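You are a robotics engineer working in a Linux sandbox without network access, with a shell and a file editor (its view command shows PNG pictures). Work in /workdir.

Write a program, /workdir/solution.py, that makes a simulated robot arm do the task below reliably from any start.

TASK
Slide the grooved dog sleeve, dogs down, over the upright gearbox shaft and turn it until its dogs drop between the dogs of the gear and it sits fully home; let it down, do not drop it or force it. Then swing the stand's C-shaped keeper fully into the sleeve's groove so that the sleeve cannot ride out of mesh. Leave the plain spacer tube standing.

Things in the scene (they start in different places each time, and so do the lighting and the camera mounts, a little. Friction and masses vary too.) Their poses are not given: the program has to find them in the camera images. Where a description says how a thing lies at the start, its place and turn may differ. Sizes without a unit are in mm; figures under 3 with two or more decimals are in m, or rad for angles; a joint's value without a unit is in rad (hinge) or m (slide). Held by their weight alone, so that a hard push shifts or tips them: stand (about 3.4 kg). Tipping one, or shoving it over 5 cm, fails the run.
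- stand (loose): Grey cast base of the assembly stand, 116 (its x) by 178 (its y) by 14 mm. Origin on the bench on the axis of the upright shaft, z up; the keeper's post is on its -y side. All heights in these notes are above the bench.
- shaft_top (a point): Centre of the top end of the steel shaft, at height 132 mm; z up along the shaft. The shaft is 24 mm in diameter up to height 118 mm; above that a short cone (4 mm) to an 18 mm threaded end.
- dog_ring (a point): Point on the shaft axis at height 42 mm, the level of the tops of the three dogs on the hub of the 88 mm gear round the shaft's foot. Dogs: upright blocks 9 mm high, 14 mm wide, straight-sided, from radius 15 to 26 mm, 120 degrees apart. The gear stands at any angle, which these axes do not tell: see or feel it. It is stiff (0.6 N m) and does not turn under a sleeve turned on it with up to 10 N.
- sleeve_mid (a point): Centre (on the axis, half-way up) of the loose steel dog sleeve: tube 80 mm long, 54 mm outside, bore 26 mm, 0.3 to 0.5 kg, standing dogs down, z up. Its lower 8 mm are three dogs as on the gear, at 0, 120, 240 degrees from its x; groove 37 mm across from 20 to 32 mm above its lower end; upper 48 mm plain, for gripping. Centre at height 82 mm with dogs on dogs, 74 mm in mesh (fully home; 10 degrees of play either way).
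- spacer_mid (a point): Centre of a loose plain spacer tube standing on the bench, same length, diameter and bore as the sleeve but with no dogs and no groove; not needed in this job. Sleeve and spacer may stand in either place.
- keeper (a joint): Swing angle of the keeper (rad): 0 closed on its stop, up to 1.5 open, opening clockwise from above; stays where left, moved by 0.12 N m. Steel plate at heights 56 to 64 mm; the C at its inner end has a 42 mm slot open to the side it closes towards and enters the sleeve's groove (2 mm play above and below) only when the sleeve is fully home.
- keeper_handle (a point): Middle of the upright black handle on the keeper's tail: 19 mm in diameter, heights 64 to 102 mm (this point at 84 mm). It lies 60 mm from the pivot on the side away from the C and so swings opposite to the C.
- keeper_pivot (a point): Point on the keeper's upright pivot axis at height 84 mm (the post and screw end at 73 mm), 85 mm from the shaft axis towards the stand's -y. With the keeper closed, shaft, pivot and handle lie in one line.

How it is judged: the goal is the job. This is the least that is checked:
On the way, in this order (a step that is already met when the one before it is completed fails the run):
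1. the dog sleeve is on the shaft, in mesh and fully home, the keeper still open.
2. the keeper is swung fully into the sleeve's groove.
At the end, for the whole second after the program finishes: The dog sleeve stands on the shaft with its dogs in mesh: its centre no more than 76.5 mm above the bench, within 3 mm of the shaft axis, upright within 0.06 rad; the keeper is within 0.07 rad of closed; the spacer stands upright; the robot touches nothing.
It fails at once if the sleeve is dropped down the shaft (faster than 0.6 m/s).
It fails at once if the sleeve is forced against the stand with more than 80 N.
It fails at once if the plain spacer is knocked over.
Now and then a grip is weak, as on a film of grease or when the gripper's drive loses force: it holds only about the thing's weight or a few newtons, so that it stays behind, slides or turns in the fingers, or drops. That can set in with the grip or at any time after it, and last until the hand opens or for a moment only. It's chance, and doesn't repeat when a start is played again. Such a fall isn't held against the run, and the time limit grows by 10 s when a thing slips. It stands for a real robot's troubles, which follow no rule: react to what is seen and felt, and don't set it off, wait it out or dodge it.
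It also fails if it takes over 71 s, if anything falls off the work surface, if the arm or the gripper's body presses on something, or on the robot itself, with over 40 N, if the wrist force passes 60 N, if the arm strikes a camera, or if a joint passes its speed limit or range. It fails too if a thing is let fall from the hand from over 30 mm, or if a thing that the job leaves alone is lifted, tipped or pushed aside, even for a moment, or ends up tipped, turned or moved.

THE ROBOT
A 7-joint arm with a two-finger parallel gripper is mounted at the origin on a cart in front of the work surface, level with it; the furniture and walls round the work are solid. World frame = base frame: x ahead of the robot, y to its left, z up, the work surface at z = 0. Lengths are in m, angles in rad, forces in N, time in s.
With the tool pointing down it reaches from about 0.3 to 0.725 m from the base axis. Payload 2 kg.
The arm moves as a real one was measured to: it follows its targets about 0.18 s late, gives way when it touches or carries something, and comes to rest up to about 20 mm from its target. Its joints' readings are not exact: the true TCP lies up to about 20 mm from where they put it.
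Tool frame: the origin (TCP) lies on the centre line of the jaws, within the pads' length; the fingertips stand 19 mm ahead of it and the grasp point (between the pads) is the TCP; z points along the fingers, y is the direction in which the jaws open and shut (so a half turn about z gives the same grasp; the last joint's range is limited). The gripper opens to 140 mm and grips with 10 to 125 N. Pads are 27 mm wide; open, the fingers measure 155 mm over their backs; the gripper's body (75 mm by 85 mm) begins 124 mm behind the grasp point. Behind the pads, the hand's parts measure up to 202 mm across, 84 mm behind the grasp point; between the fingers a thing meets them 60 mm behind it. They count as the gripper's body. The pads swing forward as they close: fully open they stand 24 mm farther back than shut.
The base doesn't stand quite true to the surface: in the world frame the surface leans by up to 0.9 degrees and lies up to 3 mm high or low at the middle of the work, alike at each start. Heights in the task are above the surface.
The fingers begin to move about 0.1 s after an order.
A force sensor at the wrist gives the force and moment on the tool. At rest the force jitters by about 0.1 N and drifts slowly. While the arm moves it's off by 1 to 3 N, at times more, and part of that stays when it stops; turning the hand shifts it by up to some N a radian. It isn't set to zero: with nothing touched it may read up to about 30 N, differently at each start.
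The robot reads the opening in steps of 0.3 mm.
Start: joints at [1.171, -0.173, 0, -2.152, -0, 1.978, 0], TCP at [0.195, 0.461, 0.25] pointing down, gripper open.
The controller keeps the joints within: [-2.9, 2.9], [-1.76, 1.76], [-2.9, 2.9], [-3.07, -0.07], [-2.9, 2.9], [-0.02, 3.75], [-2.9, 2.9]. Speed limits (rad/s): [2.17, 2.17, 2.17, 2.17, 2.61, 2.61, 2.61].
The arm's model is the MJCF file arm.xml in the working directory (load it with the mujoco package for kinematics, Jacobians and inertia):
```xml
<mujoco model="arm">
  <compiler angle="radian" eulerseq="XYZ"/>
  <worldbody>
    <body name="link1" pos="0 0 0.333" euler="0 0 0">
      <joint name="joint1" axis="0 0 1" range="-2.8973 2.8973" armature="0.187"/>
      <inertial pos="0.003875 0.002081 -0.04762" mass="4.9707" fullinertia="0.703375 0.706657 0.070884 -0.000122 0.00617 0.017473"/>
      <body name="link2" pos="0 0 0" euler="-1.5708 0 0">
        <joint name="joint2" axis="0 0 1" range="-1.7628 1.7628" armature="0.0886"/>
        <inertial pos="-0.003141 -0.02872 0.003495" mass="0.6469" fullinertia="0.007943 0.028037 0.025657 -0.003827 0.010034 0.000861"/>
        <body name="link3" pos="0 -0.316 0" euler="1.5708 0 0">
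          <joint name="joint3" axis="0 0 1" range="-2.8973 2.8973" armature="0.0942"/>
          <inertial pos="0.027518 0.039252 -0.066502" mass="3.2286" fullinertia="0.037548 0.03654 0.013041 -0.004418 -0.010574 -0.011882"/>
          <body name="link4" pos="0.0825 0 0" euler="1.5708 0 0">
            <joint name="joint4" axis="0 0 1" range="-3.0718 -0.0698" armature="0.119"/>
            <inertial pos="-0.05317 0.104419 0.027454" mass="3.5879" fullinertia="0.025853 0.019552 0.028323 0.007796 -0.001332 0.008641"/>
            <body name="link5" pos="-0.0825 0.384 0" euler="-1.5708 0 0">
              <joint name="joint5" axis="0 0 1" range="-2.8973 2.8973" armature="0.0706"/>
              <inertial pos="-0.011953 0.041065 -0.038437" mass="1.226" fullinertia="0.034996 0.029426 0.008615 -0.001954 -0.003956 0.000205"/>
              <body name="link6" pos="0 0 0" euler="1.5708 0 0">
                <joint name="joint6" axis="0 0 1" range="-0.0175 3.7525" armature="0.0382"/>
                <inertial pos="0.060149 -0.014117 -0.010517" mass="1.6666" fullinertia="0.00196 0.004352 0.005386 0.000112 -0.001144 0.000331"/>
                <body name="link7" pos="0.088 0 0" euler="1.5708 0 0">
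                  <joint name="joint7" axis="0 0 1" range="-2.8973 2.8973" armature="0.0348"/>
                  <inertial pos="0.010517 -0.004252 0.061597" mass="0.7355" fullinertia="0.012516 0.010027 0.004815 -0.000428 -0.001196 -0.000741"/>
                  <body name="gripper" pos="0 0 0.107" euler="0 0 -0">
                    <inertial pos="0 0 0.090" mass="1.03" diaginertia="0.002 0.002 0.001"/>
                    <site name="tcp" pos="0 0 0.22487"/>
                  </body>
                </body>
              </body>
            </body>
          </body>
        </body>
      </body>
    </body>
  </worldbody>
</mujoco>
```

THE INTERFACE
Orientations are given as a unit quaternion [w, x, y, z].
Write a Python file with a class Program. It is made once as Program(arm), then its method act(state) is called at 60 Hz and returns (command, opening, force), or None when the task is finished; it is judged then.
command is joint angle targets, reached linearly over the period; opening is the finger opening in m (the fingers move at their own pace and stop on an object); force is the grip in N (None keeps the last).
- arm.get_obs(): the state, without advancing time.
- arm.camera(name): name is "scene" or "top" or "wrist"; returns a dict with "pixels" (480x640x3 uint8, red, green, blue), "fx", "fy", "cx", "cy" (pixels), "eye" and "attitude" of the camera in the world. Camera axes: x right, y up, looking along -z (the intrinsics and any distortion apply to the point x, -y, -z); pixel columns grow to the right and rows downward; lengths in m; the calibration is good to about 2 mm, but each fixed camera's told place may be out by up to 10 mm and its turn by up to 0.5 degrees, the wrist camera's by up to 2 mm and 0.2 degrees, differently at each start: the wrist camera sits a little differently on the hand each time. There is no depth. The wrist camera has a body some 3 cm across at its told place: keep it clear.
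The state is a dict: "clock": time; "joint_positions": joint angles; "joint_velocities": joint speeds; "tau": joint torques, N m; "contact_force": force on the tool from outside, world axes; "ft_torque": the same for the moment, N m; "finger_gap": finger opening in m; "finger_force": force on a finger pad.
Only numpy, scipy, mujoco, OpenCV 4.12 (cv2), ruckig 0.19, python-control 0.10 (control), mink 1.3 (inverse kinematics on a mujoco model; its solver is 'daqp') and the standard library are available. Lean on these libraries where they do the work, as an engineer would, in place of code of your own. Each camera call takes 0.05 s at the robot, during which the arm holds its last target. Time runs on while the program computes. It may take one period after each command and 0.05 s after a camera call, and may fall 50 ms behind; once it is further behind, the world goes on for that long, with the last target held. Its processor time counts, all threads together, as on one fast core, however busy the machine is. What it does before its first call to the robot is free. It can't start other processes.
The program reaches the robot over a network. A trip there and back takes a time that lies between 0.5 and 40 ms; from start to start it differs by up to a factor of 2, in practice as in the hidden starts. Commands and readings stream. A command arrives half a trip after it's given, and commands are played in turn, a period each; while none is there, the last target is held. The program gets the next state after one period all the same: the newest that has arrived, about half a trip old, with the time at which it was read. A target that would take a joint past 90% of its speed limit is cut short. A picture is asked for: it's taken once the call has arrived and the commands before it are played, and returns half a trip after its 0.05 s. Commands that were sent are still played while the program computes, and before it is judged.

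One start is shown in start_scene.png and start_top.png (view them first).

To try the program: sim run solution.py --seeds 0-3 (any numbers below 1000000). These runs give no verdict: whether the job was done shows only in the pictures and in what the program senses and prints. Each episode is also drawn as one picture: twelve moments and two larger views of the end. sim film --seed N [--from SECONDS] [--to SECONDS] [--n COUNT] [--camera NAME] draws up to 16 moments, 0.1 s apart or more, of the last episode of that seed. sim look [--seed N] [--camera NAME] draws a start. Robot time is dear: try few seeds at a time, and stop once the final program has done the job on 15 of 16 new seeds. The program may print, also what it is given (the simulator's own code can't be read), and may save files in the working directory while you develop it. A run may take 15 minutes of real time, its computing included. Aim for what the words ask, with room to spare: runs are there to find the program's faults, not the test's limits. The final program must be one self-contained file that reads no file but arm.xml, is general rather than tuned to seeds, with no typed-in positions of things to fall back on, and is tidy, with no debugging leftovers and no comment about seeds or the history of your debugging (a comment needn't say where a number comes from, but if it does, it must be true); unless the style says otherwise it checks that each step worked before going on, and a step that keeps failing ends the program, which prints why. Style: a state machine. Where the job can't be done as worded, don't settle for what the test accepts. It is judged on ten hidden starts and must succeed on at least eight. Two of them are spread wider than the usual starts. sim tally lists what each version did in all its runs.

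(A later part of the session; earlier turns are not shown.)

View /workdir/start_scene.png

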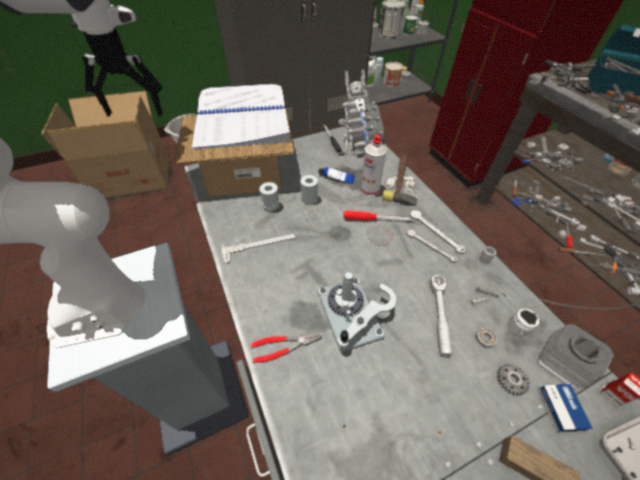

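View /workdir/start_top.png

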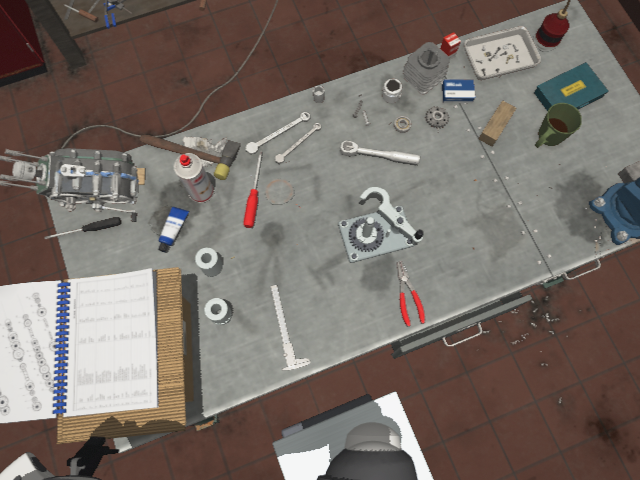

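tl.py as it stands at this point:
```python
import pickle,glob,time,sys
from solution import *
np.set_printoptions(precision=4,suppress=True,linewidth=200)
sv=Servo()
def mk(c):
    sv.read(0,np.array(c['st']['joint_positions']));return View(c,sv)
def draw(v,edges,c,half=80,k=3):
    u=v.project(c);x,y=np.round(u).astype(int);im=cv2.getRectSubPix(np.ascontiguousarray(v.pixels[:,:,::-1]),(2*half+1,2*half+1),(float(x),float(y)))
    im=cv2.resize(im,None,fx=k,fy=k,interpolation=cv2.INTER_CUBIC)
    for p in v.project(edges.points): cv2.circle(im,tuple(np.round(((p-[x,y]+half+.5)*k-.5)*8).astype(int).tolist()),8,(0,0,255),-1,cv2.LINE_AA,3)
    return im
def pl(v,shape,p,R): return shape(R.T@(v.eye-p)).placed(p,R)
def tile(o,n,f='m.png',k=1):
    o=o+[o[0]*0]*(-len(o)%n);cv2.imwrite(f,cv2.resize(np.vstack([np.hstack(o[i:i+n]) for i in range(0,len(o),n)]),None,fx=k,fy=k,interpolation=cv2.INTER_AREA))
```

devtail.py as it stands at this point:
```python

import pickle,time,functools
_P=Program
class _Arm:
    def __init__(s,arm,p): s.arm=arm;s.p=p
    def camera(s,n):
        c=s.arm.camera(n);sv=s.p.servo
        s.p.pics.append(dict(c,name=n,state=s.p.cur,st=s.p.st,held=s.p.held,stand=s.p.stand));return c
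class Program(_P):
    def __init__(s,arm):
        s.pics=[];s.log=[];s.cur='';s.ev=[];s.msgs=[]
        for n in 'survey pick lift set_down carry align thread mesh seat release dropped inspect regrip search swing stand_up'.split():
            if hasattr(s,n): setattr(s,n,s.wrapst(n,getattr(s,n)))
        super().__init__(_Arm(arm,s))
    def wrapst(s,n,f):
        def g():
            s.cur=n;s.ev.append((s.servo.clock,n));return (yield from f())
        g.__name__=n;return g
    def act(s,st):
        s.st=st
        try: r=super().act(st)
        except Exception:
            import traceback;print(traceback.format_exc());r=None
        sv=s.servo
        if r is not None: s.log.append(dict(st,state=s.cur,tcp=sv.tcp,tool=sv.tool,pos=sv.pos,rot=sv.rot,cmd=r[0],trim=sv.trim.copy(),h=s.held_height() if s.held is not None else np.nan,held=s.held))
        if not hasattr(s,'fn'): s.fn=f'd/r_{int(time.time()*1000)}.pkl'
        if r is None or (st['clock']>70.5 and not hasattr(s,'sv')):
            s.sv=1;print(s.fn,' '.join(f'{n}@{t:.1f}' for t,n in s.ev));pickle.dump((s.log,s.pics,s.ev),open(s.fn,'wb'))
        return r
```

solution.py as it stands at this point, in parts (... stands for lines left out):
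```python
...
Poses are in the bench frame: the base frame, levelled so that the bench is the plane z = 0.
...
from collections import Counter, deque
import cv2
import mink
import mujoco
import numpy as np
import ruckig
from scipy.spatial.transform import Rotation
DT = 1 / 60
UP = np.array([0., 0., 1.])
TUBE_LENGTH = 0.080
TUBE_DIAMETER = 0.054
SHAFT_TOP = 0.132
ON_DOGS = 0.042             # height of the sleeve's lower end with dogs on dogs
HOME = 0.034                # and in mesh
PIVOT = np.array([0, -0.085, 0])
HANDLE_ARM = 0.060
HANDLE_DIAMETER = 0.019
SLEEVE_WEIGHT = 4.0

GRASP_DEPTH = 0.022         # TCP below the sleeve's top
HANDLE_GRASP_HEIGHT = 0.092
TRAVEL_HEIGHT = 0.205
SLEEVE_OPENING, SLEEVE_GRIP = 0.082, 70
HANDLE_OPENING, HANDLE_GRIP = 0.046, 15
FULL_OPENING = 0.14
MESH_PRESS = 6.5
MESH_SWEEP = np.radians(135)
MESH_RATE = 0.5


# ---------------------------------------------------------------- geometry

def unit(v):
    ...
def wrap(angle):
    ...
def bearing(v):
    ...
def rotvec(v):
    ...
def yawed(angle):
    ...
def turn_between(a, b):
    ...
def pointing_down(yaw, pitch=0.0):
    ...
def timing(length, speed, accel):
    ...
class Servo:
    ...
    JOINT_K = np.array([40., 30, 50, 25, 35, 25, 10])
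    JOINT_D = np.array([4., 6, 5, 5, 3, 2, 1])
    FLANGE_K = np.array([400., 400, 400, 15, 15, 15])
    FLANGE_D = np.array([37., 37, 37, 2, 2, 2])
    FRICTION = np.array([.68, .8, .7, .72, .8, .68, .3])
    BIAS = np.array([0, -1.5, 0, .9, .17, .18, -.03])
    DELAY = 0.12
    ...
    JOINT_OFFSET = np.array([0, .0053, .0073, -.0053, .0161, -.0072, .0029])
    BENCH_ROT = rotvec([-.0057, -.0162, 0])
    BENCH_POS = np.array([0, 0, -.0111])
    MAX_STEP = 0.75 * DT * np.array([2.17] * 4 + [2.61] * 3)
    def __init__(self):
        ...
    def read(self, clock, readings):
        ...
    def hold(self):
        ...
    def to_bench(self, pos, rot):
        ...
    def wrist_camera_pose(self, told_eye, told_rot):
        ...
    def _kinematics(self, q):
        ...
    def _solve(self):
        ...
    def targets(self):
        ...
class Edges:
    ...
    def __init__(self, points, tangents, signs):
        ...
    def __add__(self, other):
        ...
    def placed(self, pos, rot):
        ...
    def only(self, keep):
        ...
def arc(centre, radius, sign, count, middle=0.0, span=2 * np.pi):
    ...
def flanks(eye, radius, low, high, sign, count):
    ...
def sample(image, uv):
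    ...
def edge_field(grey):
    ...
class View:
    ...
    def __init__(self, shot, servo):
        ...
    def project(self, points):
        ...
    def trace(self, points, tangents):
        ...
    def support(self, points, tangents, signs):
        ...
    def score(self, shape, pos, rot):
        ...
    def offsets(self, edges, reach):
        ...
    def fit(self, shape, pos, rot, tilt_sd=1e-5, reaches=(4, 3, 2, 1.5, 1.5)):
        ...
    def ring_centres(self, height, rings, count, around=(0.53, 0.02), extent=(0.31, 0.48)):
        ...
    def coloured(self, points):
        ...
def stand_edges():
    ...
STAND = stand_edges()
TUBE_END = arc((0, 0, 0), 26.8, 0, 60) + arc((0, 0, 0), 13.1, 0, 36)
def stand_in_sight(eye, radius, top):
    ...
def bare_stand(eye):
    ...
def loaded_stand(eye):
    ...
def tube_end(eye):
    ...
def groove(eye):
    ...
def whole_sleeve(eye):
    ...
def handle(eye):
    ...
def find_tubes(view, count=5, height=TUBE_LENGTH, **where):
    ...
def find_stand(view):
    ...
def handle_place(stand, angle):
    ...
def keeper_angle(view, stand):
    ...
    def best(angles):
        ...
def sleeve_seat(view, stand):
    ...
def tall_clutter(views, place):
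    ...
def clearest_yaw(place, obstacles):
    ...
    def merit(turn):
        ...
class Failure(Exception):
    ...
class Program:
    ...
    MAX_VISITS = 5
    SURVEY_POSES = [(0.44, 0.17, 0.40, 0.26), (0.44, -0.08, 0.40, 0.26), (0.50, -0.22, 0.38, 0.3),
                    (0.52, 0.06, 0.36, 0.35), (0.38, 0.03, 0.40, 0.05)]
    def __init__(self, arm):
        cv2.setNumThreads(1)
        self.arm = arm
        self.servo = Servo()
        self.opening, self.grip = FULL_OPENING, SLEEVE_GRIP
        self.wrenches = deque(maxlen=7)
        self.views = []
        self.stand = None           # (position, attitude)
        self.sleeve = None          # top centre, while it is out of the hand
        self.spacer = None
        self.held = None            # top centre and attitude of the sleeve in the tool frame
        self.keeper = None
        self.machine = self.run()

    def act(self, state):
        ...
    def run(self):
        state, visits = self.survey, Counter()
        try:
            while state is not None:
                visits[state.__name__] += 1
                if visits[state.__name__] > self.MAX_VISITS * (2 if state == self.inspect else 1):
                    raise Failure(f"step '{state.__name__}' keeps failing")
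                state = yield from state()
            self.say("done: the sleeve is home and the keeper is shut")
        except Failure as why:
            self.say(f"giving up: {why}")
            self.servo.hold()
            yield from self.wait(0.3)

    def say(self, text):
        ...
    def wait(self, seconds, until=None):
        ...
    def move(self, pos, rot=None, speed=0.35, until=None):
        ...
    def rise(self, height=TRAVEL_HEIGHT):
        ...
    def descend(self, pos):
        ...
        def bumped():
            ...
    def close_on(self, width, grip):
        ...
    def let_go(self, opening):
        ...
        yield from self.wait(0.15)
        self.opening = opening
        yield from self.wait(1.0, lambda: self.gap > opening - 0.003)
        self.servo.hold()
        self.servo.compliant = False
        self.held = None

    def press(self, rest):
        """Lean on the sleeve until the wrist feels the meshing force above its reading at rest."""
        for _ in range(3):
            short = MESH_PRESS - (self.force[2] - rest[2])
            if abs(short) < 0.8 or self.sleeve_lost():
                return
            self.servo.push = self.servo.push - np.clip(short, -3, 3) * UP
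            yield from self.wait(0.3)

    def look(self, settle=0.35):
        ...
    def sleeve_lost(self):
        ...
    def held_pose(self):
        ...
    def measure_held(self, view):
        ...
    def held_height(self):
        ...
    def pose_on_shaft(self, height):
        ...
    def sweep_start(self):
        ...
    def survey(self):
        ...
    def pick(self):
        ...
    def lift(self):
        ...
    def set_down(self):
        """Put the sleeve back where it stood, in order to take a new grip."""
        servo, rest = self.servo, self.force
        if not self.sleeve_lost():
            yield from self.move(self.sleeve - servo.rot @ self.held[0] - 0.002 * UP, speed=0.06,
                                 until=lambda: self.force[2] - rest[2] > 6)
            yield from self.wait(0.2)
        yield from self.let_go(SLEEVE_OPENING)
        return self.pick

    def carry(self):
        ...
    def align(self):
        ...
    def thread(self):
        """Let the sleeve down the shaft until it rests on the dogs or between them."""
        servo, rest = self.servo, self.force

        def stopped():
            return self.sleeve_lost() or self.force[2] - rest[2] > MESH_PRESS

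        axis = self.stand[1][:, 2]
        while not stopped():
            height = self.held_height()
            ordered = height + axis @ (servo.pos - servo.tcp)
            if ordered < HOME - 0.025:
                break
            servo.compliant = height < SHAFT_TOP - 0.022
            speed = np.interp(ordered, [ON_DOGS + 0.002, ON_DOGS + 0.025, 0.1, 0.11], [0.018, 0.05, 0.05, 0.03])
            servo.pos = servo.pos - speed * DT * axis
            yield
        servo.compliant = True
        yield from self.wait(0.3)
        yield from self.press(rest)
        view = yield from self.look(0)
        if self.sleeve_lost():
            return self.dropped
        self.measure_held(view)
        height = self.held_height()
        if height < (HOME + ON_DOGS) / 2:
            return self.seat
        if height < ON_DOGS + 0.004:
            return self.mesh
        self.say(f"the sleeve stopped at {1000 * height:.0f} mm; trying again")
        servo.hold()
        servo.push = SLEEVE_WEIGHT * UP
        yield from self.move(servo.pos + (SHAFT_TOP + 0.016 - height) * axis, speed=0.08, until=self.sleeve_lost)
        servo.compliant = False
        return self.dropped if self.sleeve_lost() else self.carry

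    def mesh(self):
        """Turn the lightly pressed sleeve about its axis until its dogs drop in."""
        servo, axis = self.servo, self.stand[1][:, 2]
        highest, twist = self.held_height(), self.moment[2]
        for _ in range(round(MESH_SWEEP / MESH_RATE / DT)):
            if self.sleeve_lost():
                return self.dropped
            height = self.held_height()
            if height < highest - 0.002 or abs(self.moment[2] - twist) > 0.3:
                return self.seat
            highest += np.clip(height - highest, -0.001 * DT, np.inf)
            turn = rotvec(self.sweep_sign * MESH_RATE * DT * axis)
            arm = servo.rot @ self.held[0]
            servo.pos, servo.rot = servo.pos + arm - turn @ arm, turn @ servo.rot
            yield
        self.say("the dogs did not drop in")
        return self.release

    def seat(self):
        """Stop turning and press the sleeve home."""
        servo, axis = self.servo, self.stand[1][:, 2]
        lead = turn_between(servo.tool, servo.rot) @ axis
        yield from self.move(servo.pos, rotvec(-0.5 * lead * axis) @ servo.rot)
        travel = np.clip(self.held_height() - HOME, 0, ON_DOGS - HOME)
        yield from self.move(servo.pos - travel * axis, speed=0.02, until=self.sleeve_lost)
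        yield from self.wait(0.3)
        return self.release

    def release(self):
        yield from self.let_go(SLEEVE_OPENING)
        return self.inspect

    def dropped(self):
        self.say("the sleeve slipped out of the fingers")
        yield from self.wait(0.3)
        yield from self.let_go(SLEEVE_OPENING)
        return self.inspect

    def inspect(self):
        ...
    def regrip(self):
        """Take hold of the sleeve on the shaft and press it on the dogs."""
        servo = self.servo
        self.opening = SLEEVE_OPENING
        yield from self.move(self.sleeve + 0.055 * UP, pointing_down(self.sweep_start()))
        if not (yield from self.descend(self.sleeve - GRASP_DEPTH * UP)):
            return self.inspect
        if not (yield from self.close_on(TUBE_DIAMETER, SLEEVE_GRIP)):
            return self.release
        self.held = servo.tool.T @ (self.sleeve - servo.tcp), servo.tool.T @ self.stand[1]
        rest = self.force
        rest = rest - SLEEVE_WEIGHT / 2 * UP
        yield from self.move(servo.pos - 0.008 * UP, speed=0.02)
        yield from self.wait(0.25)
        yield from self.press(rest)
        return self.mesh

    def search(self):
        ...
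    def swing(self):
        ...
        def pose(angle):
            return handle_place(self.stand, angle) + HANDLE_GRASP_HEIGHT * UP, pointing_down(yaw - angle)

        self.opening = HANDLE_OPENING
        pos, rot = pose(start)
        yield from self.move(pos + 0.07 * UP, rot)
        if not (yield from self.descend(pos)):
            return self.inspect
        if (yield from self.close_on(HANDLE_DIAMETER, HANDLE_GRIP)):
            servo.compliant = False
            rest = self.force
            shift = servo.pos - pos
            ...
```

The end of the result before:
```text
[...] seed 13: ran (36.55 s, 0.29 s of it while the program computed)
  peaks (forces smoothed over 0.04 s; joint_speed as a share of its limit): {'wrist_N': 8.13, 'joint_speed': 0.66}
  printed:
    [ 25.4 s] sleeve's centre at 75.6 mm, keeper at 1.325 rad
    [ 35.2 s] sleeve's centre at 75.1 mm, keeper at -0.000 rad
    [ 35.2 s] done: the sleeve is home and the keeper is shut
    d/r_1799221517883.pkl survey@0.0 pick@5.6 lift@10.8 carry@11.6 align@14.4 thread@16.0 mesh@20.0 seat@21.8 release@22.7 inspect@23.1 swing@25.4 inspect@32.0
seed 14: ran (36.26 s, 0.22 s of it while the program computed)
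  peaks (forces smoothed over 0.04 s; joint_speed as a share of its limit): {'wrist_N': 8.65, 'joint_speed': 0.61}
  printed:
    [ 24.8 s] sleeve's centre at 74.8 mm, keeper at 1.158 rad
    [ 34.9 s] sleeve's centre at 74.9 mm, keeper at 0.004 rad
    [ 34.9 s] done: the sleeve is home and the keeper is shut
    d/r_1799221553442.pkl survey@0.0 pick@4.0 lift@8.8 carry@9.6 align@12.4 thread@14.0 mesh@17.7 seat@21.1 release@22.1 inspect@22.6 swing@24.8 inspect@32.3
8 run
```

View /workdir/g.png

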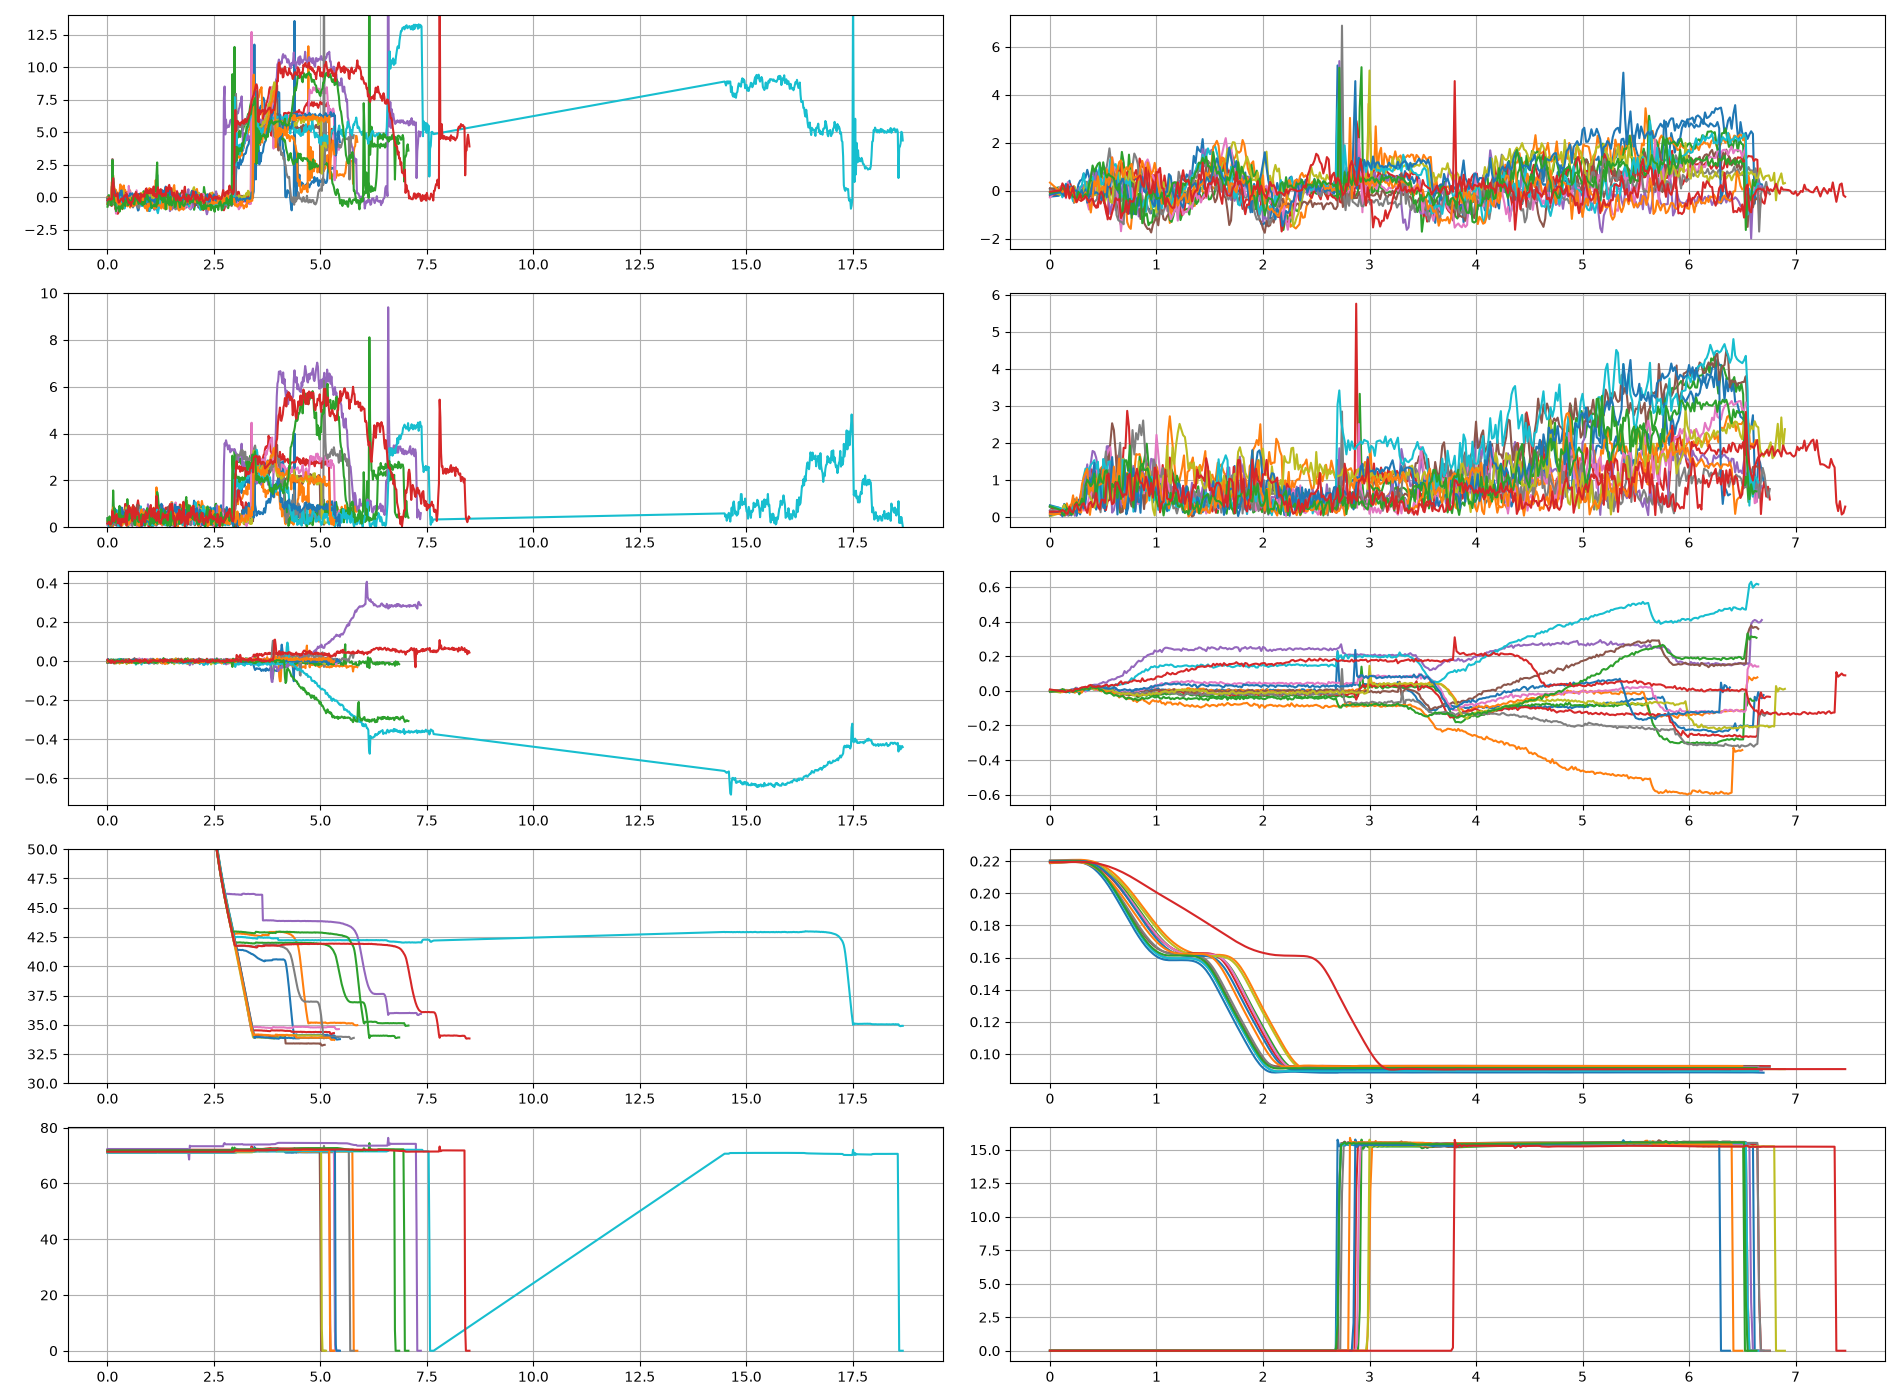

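```bash
cd /workdir; python3 - <<'E'
s=open('solution.py').read()
def rep(a,b):
    global s
    assert s.count(a)==1,a
    s=s.replace(a,b)
rep("MESH_PRESS = 6.5","MESH_PRESS = 6.0")
rep('''    def press(self, rest):
        """Lean on the sleeve until the wrist feels the meshing force above its reading at rest."""
        for _ in range(3):
            short = MESH_PRESS - (self.force[2] - rest[2])
''','''    def pressure(self):
        """Upward force on the hand, beyond that with the sleeve hanging free."""
        return self.force[2] - self.hanging

    def press(self):
        """Lean on the sleeve until the wrist feels the meshing force."""
        for _ in range(3):
            short = MESH_PRESS - self.pressure()
''')
rep("np.clip(short, -3, 3) * UP","np.clip(short, -2, 2) * UP")
rep('''        servo, rest = self.servo, self.force

        def stopped():
            return self.sleeve_lost() or self.force[2] - rest[2] > MESH_PRESS

        axis = self.stand[1][:, 2]
        while not stopped():
''','''        servo, axis = self.servo, self.stand[1][:, 2]
        self.hanging = self.force[2]
        while self.pressure() < MESH_PRESS and not self.sleeve_lost():
''')
rep('''        yield from self.wait(0.3)
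        yield from self.press(rest)''','''        yield from self.wait(0.3)
        yield from self.press()''')
rep('''        rest = self.force
        rest = rest - SLEEVE_WEIGHT / 2 * UP
''','')
rep('''        yield from self.press(rest)''','''        yield from self.press()''')
rep('''            return self.inspect
        if not (yield from self.close_on(TUBE_DIAMETER, SLEEVE_GRIP)):
            return self.release''','''            return self.inspect
        self.hanging = self.force[2] - SLEEVE_WEIGHT
        if not (yield from self.close_on(TUBE_DIAMETER, SLEEVE_GRIP)):
            return self.release''')
rep("servo.pos - 0.008 * UP, speed=0.02)","servo.pos - 0.004 * UP, speed=0.02)")
rep('''        highest, twist = self.held_height(), self.moment[2]
''','''        highest, twists = self.held_height(), deque(maxlen=12)
''')
rep('''            if height < highest - 0.002 or abs(self.moment[2] - twist) > 0.3:
                return self.seat
''','''            twists.append(self.moment[2])
            if height < highest - 0.002 or np.ptp(twists) > 0.35:
                return self.seat
            servo.push = servo.push + 2.5 * DT * (self.pressure() - np.clip(self.pressure(), 4, MESH_PRESS + 1)) * UP
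''')
rep("        self.keeper = None\n","        self.hanging = None         # upward force reading with the sleeve hanging free\n        self.keeper = None\n")
open('solution.py','w').write(s)
s=open('devtail.py').read()
s=s.replace("        sv=s.servo\n","""        sv=s.servo
        if r is not None and INJ:
            t0=next((t for t,n in s.ev if n==INJ[0]),None)
            if t0 is not None and 0<=sv.clock-t0-INJ[1]<INJ[2]: r=(r[0],INJ[3],r[2])
""")
open('devtail.py','w').write(s)
E
cat > go.sh <<'E'
(cat solution.py; echo "INJ=${2:-None}"; cat devtail.py) > dev$1.py; sim run dev$1.py --seeds $1; rm dev$1.py
E
grep -l . /dev/null; sh go.sh 20 "('carry',1.7,.3,.06)"; sh go.sh 21 "('thread',2.2,.3,.06)";  sh go.sh 22 "('lift',0,.7,.06)"
```

```text
seed 20: ran (25.23 s, 0.2 s of it while the program computed)
  peaks (forces smoothed over 0.04 s; joint_speed as a share of its limit): {'wrist_N': 8.09, 'joint_speed': 0.5}
  printed:
    [ 12.0 s] the sleeve slipped out of the fingers
    [ 23.5 s] giving up: the sleeve is not standing anywhere on the bench
    d/r_1799221732985.pkl survey@0.0 pick@4.0 lift@8.8 carry@9.6 align@11.7 dropped@12.0 inspect@13.0 search@15.1
seed 20 drawn, picture: /workdir/pics/film_23_20.png
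1 run
seed 21: ran (32.39 s, 0.19 s of it while the program computed)
  peaks (forces smoothed over 0.04 s; joint_speed as a share of its limit): {'wrist_N': 11.45, 'joint_speed': 0.66}
  printed:
    [ 21.1 s] sleeve's centre at 74.4 mm, keeper at 1.342 rad
    [ 31.0 s] sleeve's centre at 74.0 mm, keeper at -0.008 rad
    [ 31.0 s] done: the sleeve is home and the keeper is shut
    d/r_1799221789208.pkl survey@0.0 pick@4.0 lift@9.0 carry@9.8 align@12.7 thread@14.2 seat@17.3 release@17.9 inspect@18.3 swing@21.1 inspect@27.8
seed 21 drawn, picture: /workdir/pics/film_24_21.png
1 run
seed 22: ran (40.63 s, 0.28 s of it while the program computed)
  peaks (forces smoothed over 0.04 s; joint_speed as a share of its limit): {'wrist_N': 11.6, 'joint_speed': 0.68}
  printed:
    [  9.5 s] the sleeve slipped as it was lifted
    [ 29.2 s] sleeve's centre at 74.9 mm, keeper at 1.088 rad
    [ 39.2 s] sleeve's centre at 74.9 mm, keeper at 0.004 rad
    [ 39.2 s] done: the sleeve is home and the keeper is shut
    d/r_1799221864015.pkl survey@0.0 pick@4.0 lift@8.7 set_down@9.5 pick@10.6 lift@15.1 carry@15.9 align@18.3 thread@20.0 mesh@23.7 seat@25.4 release@26.4 inspect@26.8 swing@29.2 inspect@35.8
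seed 22 drawn, picture: /workdir/pics/film_25_22.png
1 run
```

```bash
cd /workdir; python3 pr.py d/r_1799221732985.pkl; cp m.png m2.png; python3 pr.py d/r_1799221789208.pkl 12 20
```

View /workdir/m2.png

View /workdir/g.png

```text
pick stand [ 0.4885 -0.0394  0.    ] [-0.0052 -0.0051] 0.86
lift stand [ 0.4884 -0.0391  0.0005] [-0.0056 -0.0087] 0.76
   held [-0.0003 -0.0001 -0.0218] [-0.0003  0.0002 -0.0212] [-0.0065  0.0009] 0.75
align stand [ 0.4882 -0.0398  0.0003] [-0.0023 -0.0041] 0.84
   held [-0.0003  0.0002 -0.0212] [ 0.0028 -0.0014 -0.011 ] [-0.0069  0.0049] 0.06
inspect stand [ 0.4874 -0.0396  0.0002] [-0.004  -0.0012] 0.67
search stand [ 0.4875 -0.0395  0.0008] [-0.0043 -0.0008] 0.69
search stand [ 0.4878 -0.0404 -0.0005] [-0.003  -0.0017] 0.8
search stand [ 0.4878 -0.0404 -0.001 ] [-0.0015 -0.0014] 0.73
search stand [ 0.4876 -0.0395  0.0011] [-0.0046 -0.0027] 0.82
search stand [ 0.4873 -0.0402  0.0007] [-0.0039 -0.0022] 0.76
pick stand [ 0.5628 -0.2003 -0.0004] [-0.001  -0.0027] 0.0
lift stand [ 0.5628 -0.2003 -0.0004] [-0.001  -0.0027] 0.0
   held [-0.0004 -0.0006 -0.021 ] [-0.      0.0002 -0.0211] [-0.0044  0.0042] 0.94
align stand [ 0.564  -0.2021  0.0001] [ 0.0014 -0.0022] 0.77
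   held [-0.      0.0002 -0.0211] [-0.      0.0003 -0.0213] [-0.0037  0.0063] 0.96
thread stand [ 0.5645 -0.2023 -0.0006] [ 0.0004 -0.0027] 0.68
   held [-0.      0.0003 -0.0213] [-0.0026  0.0019 -0.0296] [0.0594 0.0165] 0.16
inspect stand [ 0.5642 -0.2002 -0.0008] [-0.0024 -0.0033] 0.51
inspect stand [ 0.564  -0.2002 -0.0004] [-0.0036 -0.0023] 0.68
/workdir/pr.py:14: UserWarning: Tight layout not applied. The left and right margins cannot be made large enough to accommodate all Axes decorations.
  plt.tight_layout();plt.savefig('g.png')
```

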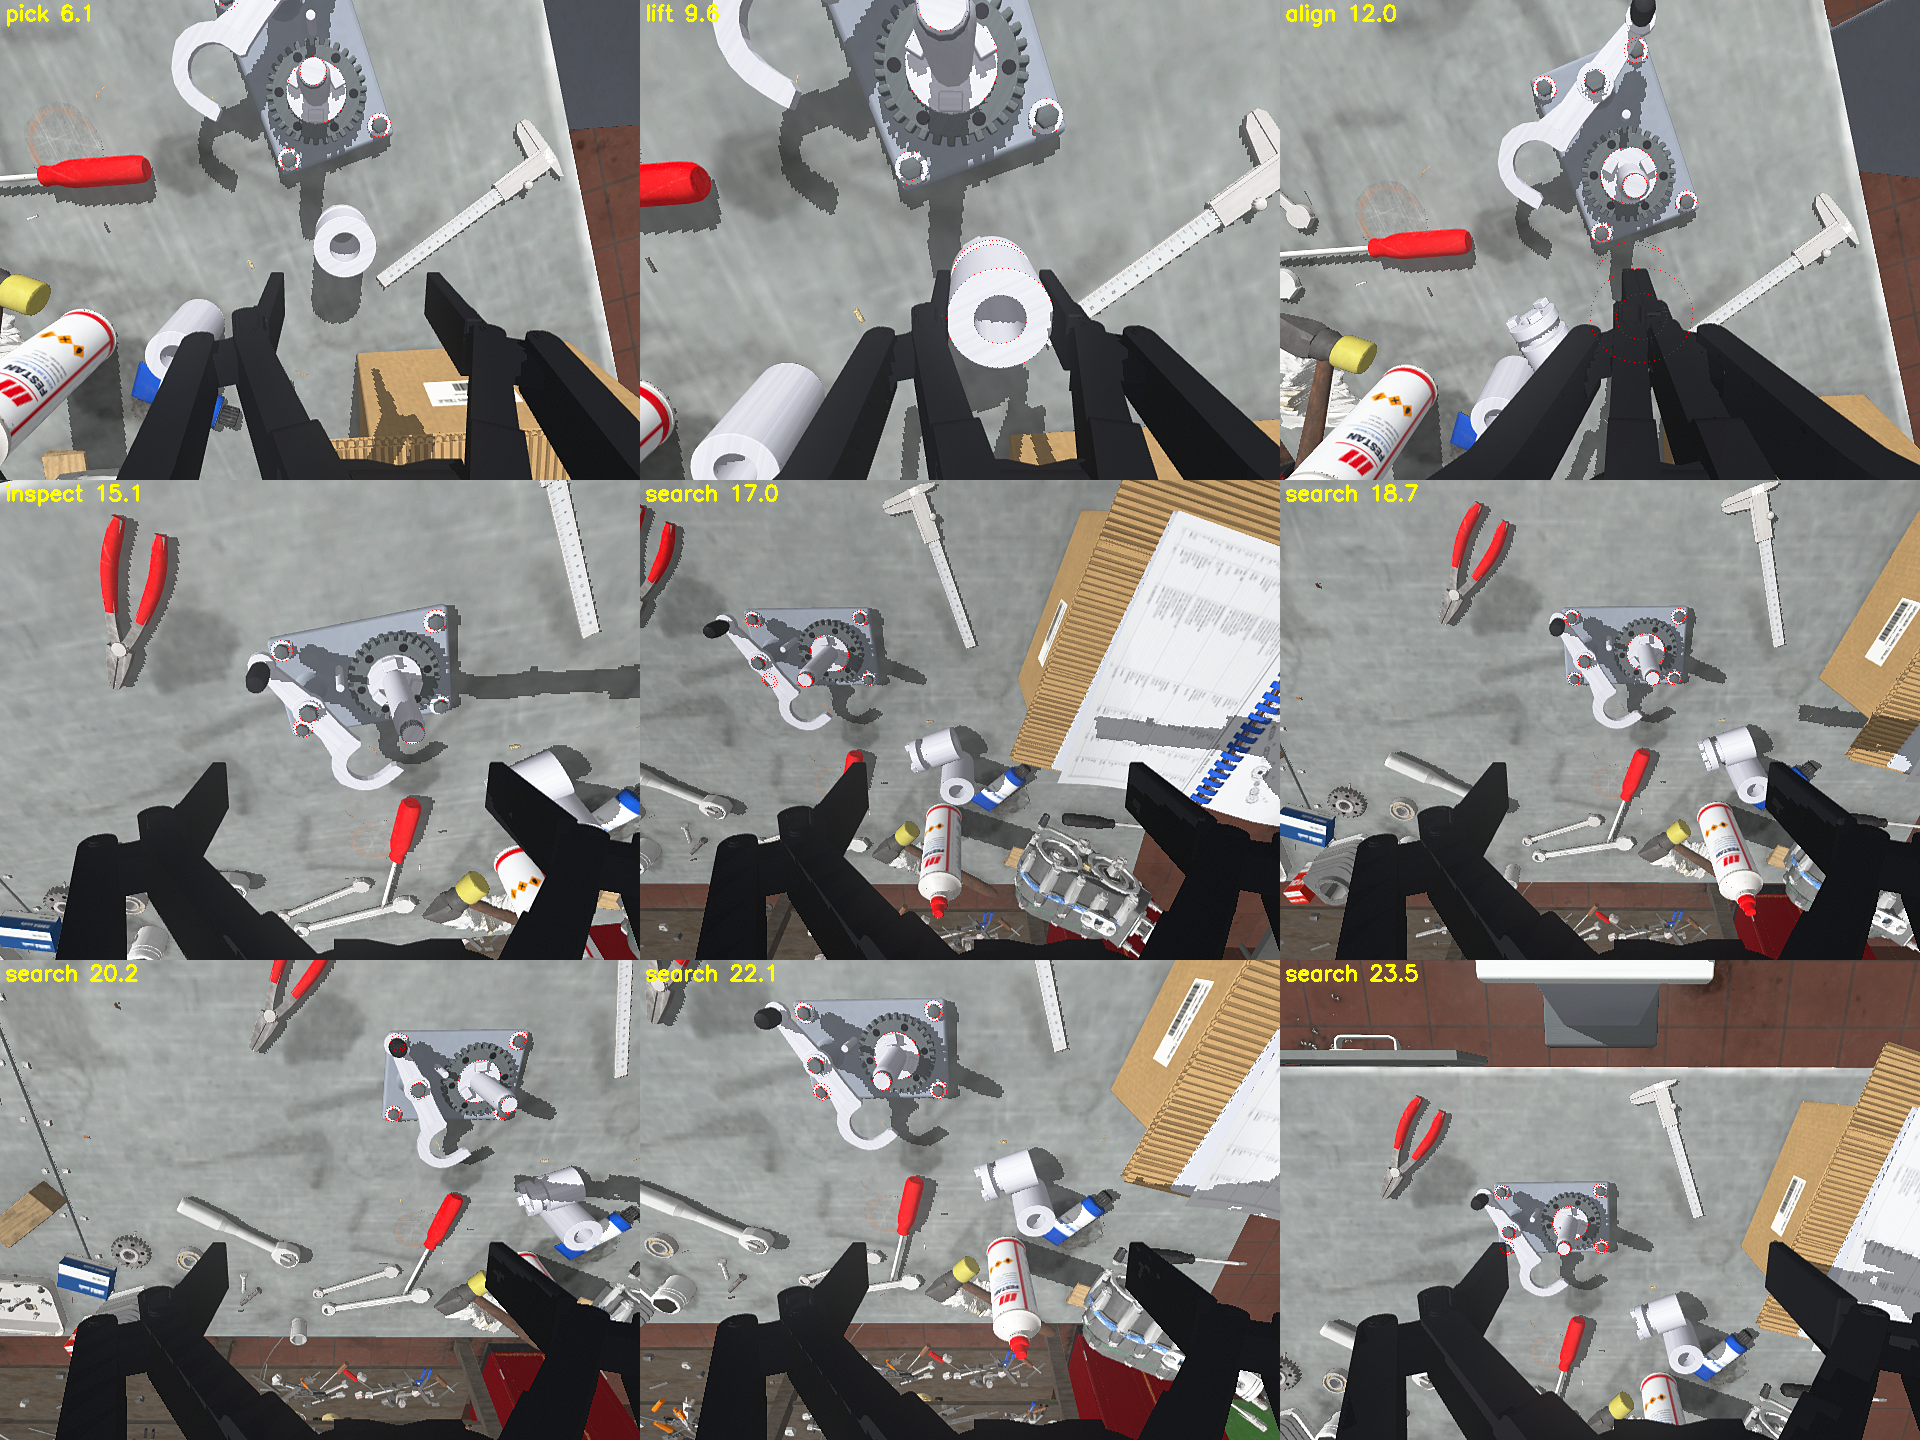

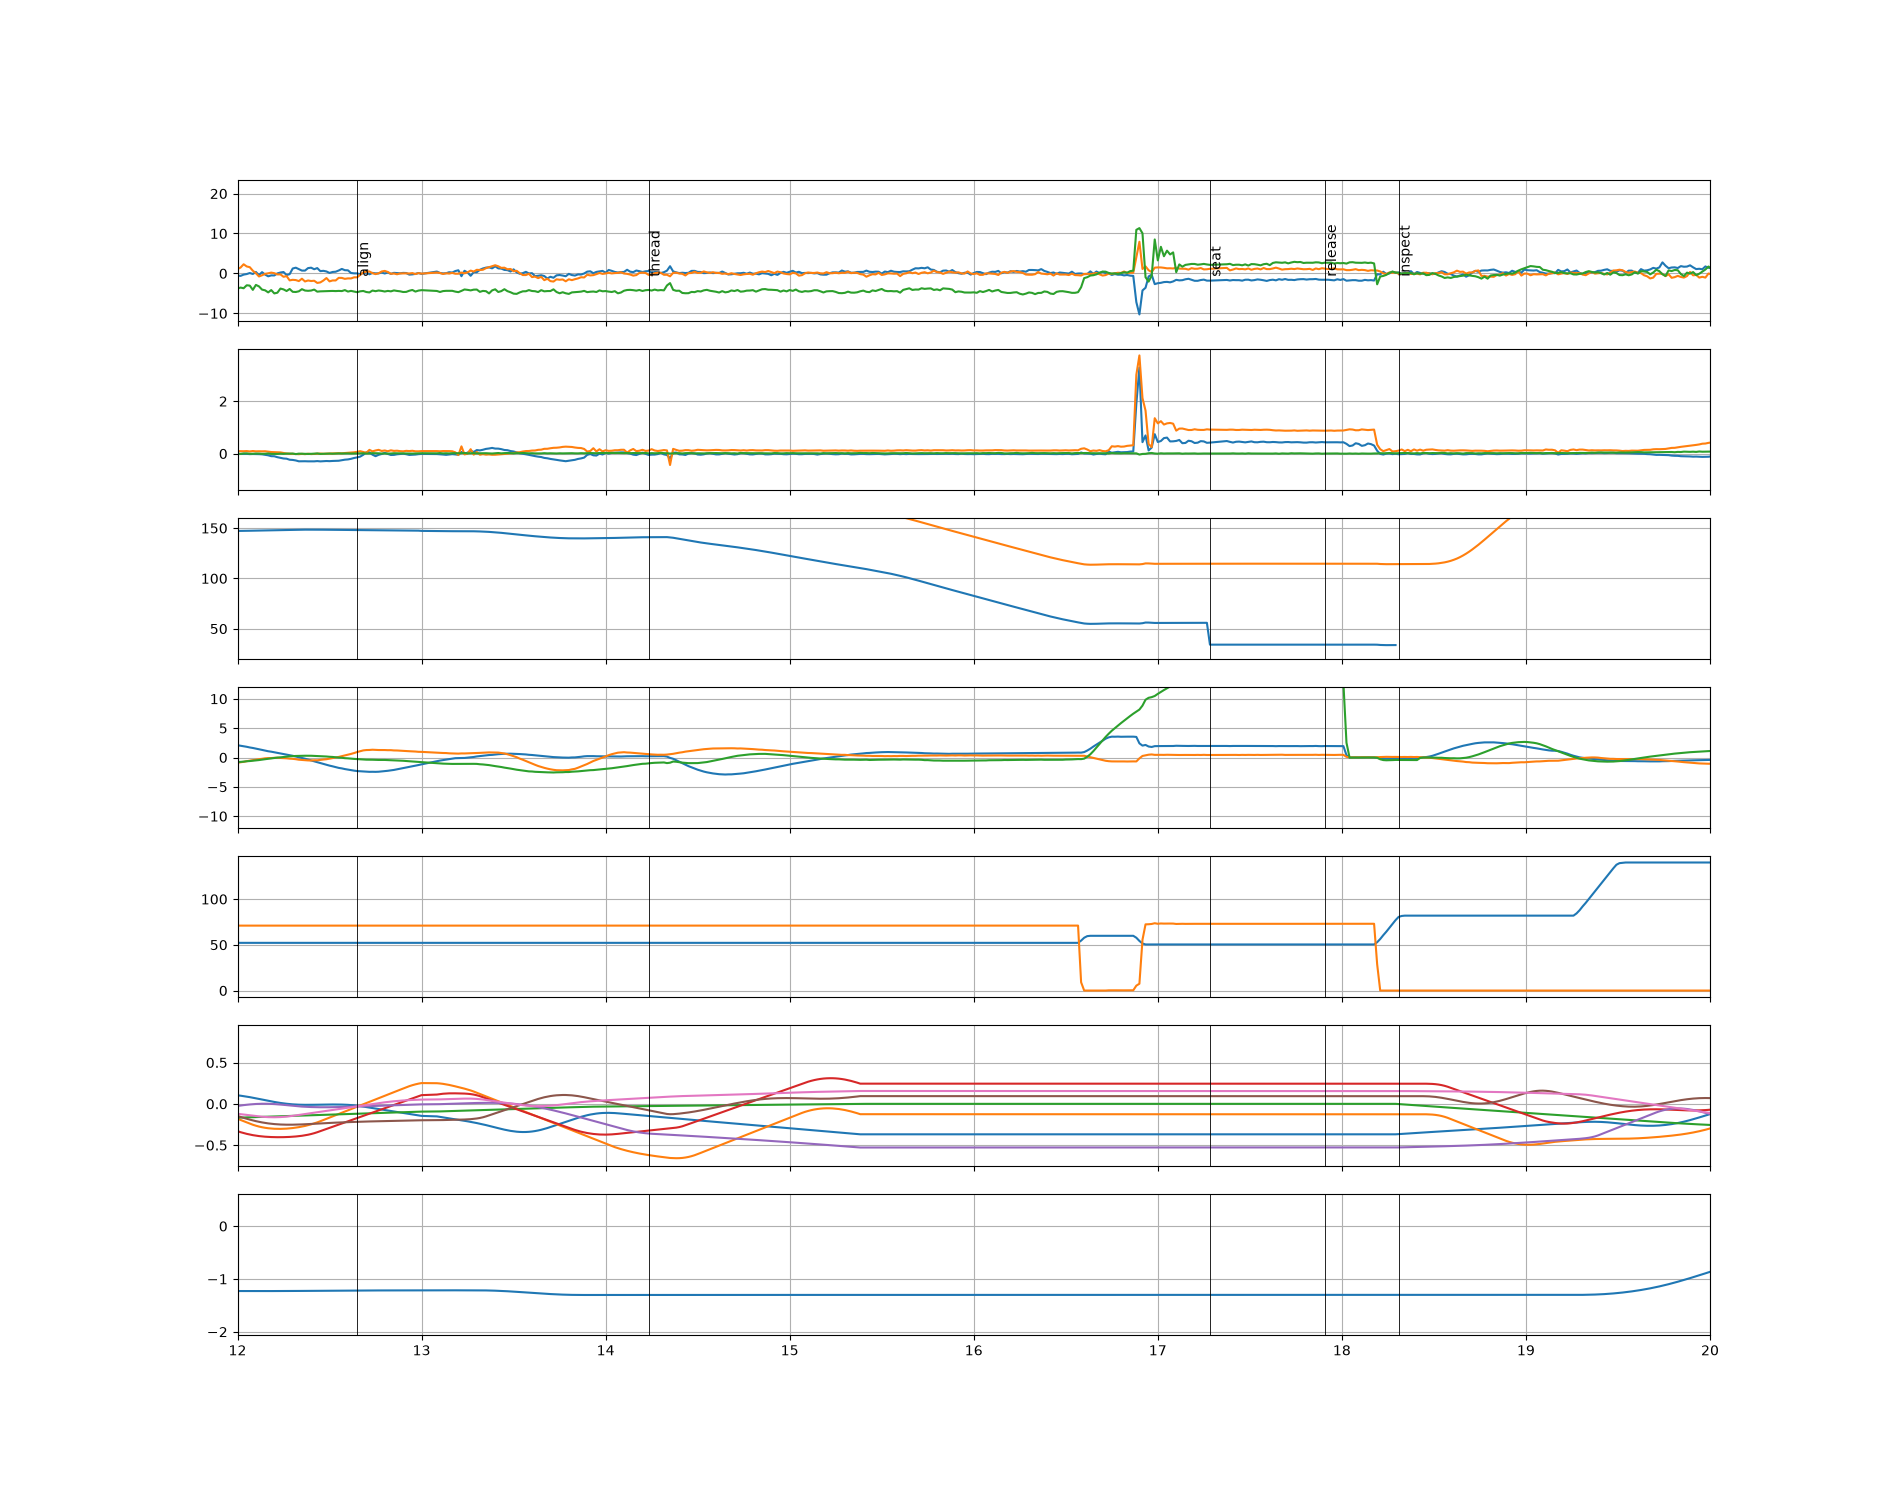

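```bash
cd /workdir; cat > st.py <<'E'
from tl import *
for f in sorted(glob.glob('d/r_*'))[-int(sys.argv[1]):]:
    L,pics,ev=pickle.load(open(f,'rb'))
    H=[];[H.append(round(l['held'][0][2]*1e3,1)) for l in L if l['held'] is not None and (not H or round(l['held'][0][2]*1e3,1)!=H[-1])]
    ff=[l['finger_force'] for l in L if l['state'] in('lift','carry','align','thread','mesh','seat')]
    V=[mk(c) for c in pics if c['state']=='survey'];S=[find_stand(v) for v in V]
    print(f[-10:],H,np.round([min(ff),max(ff)]),'stand',max(S,key=lambda s:s[2])[0][:2].round(2),round(bearing(max(S,key=lambda s:s[2])[1][:,0]),2),[round(float(s[2]),2) for s in S],[[(*q[:2].round(2).tolist(),round(float(v.score(groove,q,np.eye(3))),1)) for q in find_tubes(v)] for v in V])
E
python3 st.py 18
```

```text
191984.pkl [np.float64(-20.8), np.float64(-20.0), np.float64(-19.9), np.float64(-20.1)] [72. 74.] stand [ 0.52 -0.16] -0.29 [0.64, 0.63] [[(0.53, 0.06, 0.6), (0.42, 0.2, 0.0)], [(0.42, 0.2, -0.0), (0.53, 0.06, 0.5)]]
286573.pkl [np.float64(-21.6), np.float64(-21.7), np.float64(-21.8)] [71. 73.] stand [ 0.59 -0.14] -0.25 [0.23, 0.59] [[(0.53, 0.02, 0.0), (0.67, 0.17, 0.9)], [(0.53, 0.02, -0.0)]]
286771.pkl [np.float64(-23.3), np.float64(-22.3), np.float64(-22.2), np.float64(-22.4)] [71. 73.] stand [ 0.67 -0.04] 0.27 [0.22, 0.62] [[(0.48, 0.02, 0.0), (0.59, 0.07, 0.8)], [(0.48, 0.02, -0.0), (0.59, 0.07, 0.7)]]
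286879.pkl [np.float64(-22.4), np.float64(-22.3), np.float64(-22.1)] [72. 74.] stand [ 0.44 -0.23] -0.25 [0.59, 0.68] [[(0.59, 0.13, 0.7), (0.49, 0.18, 0.0)], [(0.59, 0.13, 0.9), (0.49, 0.18, 0.0)]]
286982.pkl [np.float64(-21.7), np.float64(-21.3), np.float64(-21.4), np.float64(-21.3)] [72. 73.] stand [ 0.42 -0.12] 0.05 [0.66, 0.7] [[(0.59, -0.04, 0.3)], [(0.48, 0.1, 0.0), (0.59, -0.04, 0.3)]]
342111.pkl [np.float64(-21.6), np.float64(-21.2), np.float64(-21.3), np.float64(-19.1)] [69. 76.] stand [ 0.46 -0.11] -0.13 [0.67, 0.64] [[(0.54, 0.0, 0.9), (0.71, 0.09, -0.0)], [(0.71, 0.09, 0.0), (0.54, 0.0, 0.9)]]
351477.pkl [np.float64(-21.7), np.float64(-21.4), np.float64(-21.7), np.float64(-21.0)] [72. 73.] stand [ 0.54 -0.13] -0.08 [0.64, 0.64] [[(0.55, 0.04, 0.9), (0.64, 0.15, -0.0)], [(0.55, 0.04, 0.9), (0.64, 0.15, -0.0)]]
443309.pkl [np.float64(-21.7), np.float64(-22.1), np.float64(-22.2)] [71. 73.] stand [ 0.46 -0.21] -0.17 [0.21, 0.69] [[(0.58, 0.03, 0.6), (0.48, 0.15, 0.0)], [(0.58, 0.03, 0.6), (0.48, 0.15, 0.0)]]
443435.pkl [np.float64(-21.8), np.float64(-21.5), np.float64(-21.6), np.float64(-21.7)] [72. 73.] stand [ 0.5  -0.04] 0.16 [0.69, 0.68] [[(0.47, 0.18, 0.8), (0.69, 0.04, -0.0)], [(0.47, 0.18, 0.9), (0.69, 0.04, 0.0)]]
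443545.pkl [np.float64(-21.9), np.float64(-21.6), np.float64(-21.7), np.float64(-21.9)] [71. 72.] stand [ 0.47 -0.18] 0.17 [0.66, 0.6] [[(0.65, 0.1, 0.0), (0.48, 0.06, 0.8)], [(0.48, 0.05, 0.9), (0.65, 0.1, -0.0)]]
443590.pkl [np.float64(-21.9), np.float64(-22.1), np.float64(-22.0), np.float64(-21.6)] [70. 72.] stand [ 0.56 -0.12] -0.21 [0.6, 0.67] [[(0.59, 0.1, 0.7), (0.43, 0.17, -0.1)], [(0.59, 0.1, 0.7), (0.43, 0.17, -0.0)]]
514736.pkl [np.float64(-22.5), np.float64(-20.7)] [72. 73.] stand [ 0.55 -0.2 ] -0.29 [0.64, 0.74] [[(0.6, 0.03, 0.0), (0.48, 0.15, 0.7)], [(0.48, 0.15, 0.9), (0.6, 0.03, 0.0)]]
517206.pkl [np.float64(-21.7), np.float64(-21.8), np.float64(-22.3), np.float64(-22.1)] [71. 73.] stand [ 0.49 -0.18] -0.2 [0.63, 0.71] [[(0.54, -0.02, -0.0), (0.71, 0.07, 1.0)], [(0.54, -0.02, 0.0), (0.71, 0.07, 1.0)]]
517883.pkl [np.float64(-22.3), np.float64(-22.7), np.float64(-22.4), np.float64(-22.5)] [72. 73.] stand [ 0.6  -0.09] -0.15 [0.64, 0.64, 0.73] [[(0.58, 0.17, 0.3), (0.51, 0.11, 0.0)], [(0.58, 0.17, 0.1), (0.51, 0.11, -0.0)], [(0.51, 0.11, -0.0), (0.58, 0.17, 0.4)]]
553442.pkl [np.float64(-22.1), np.float64(-21.4), np.float64(-21.5)] [71. 73.] stand [ 0.47 -0.23] 0.21 [0.53, 0.65] [[(0.45, 0.11, 0.7), (0.65, 0.1, 0.0)], [(0.65, 0.1, 0.0), (0.45, 0.11, 0.8)]]
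732985.pkl [np.float64(-21.8), np.float64(-21.2)] [ 0. 72.] stand [ 0.49 -0.04] 0.01 [0.69, 0.79] [[(0.51, 0.09, 0.8), (0.69, 0.14, -0.0)], [(0.51, 0.09, 0.6), (0.69, 0.14, 0.0)]]
789208.pkl [np.float64(-21.0), np.float64(-21.1), np.float64(-21.3), np.float64(0.4)] [ 0. 74.] stand [ 0.56 -0.2 ] -0.25 [0.58, 0.6] [[(0.46, 0.14, 0.8), (0.64, 0.01, 0.0)], [(0.46, 0.14, 1.0), (0.64, 0.01, 0.0)]]
864015.pkl [np.float64(-22.4), np.float64(1.7), np.float64(-23.1), np.float64(-20.8), np.float64(-20.6), np.float64(-20.9)] [ 0. 74.] stand [ 0.55 -0.12] 0.09 [0.6, 0.72] [[(0.71, 0.13, -0.0), (0.46, 0.08, 0.8)], [(0.46, 0.08, 0.9), (0.7, 0.13, -0.0)]]
```

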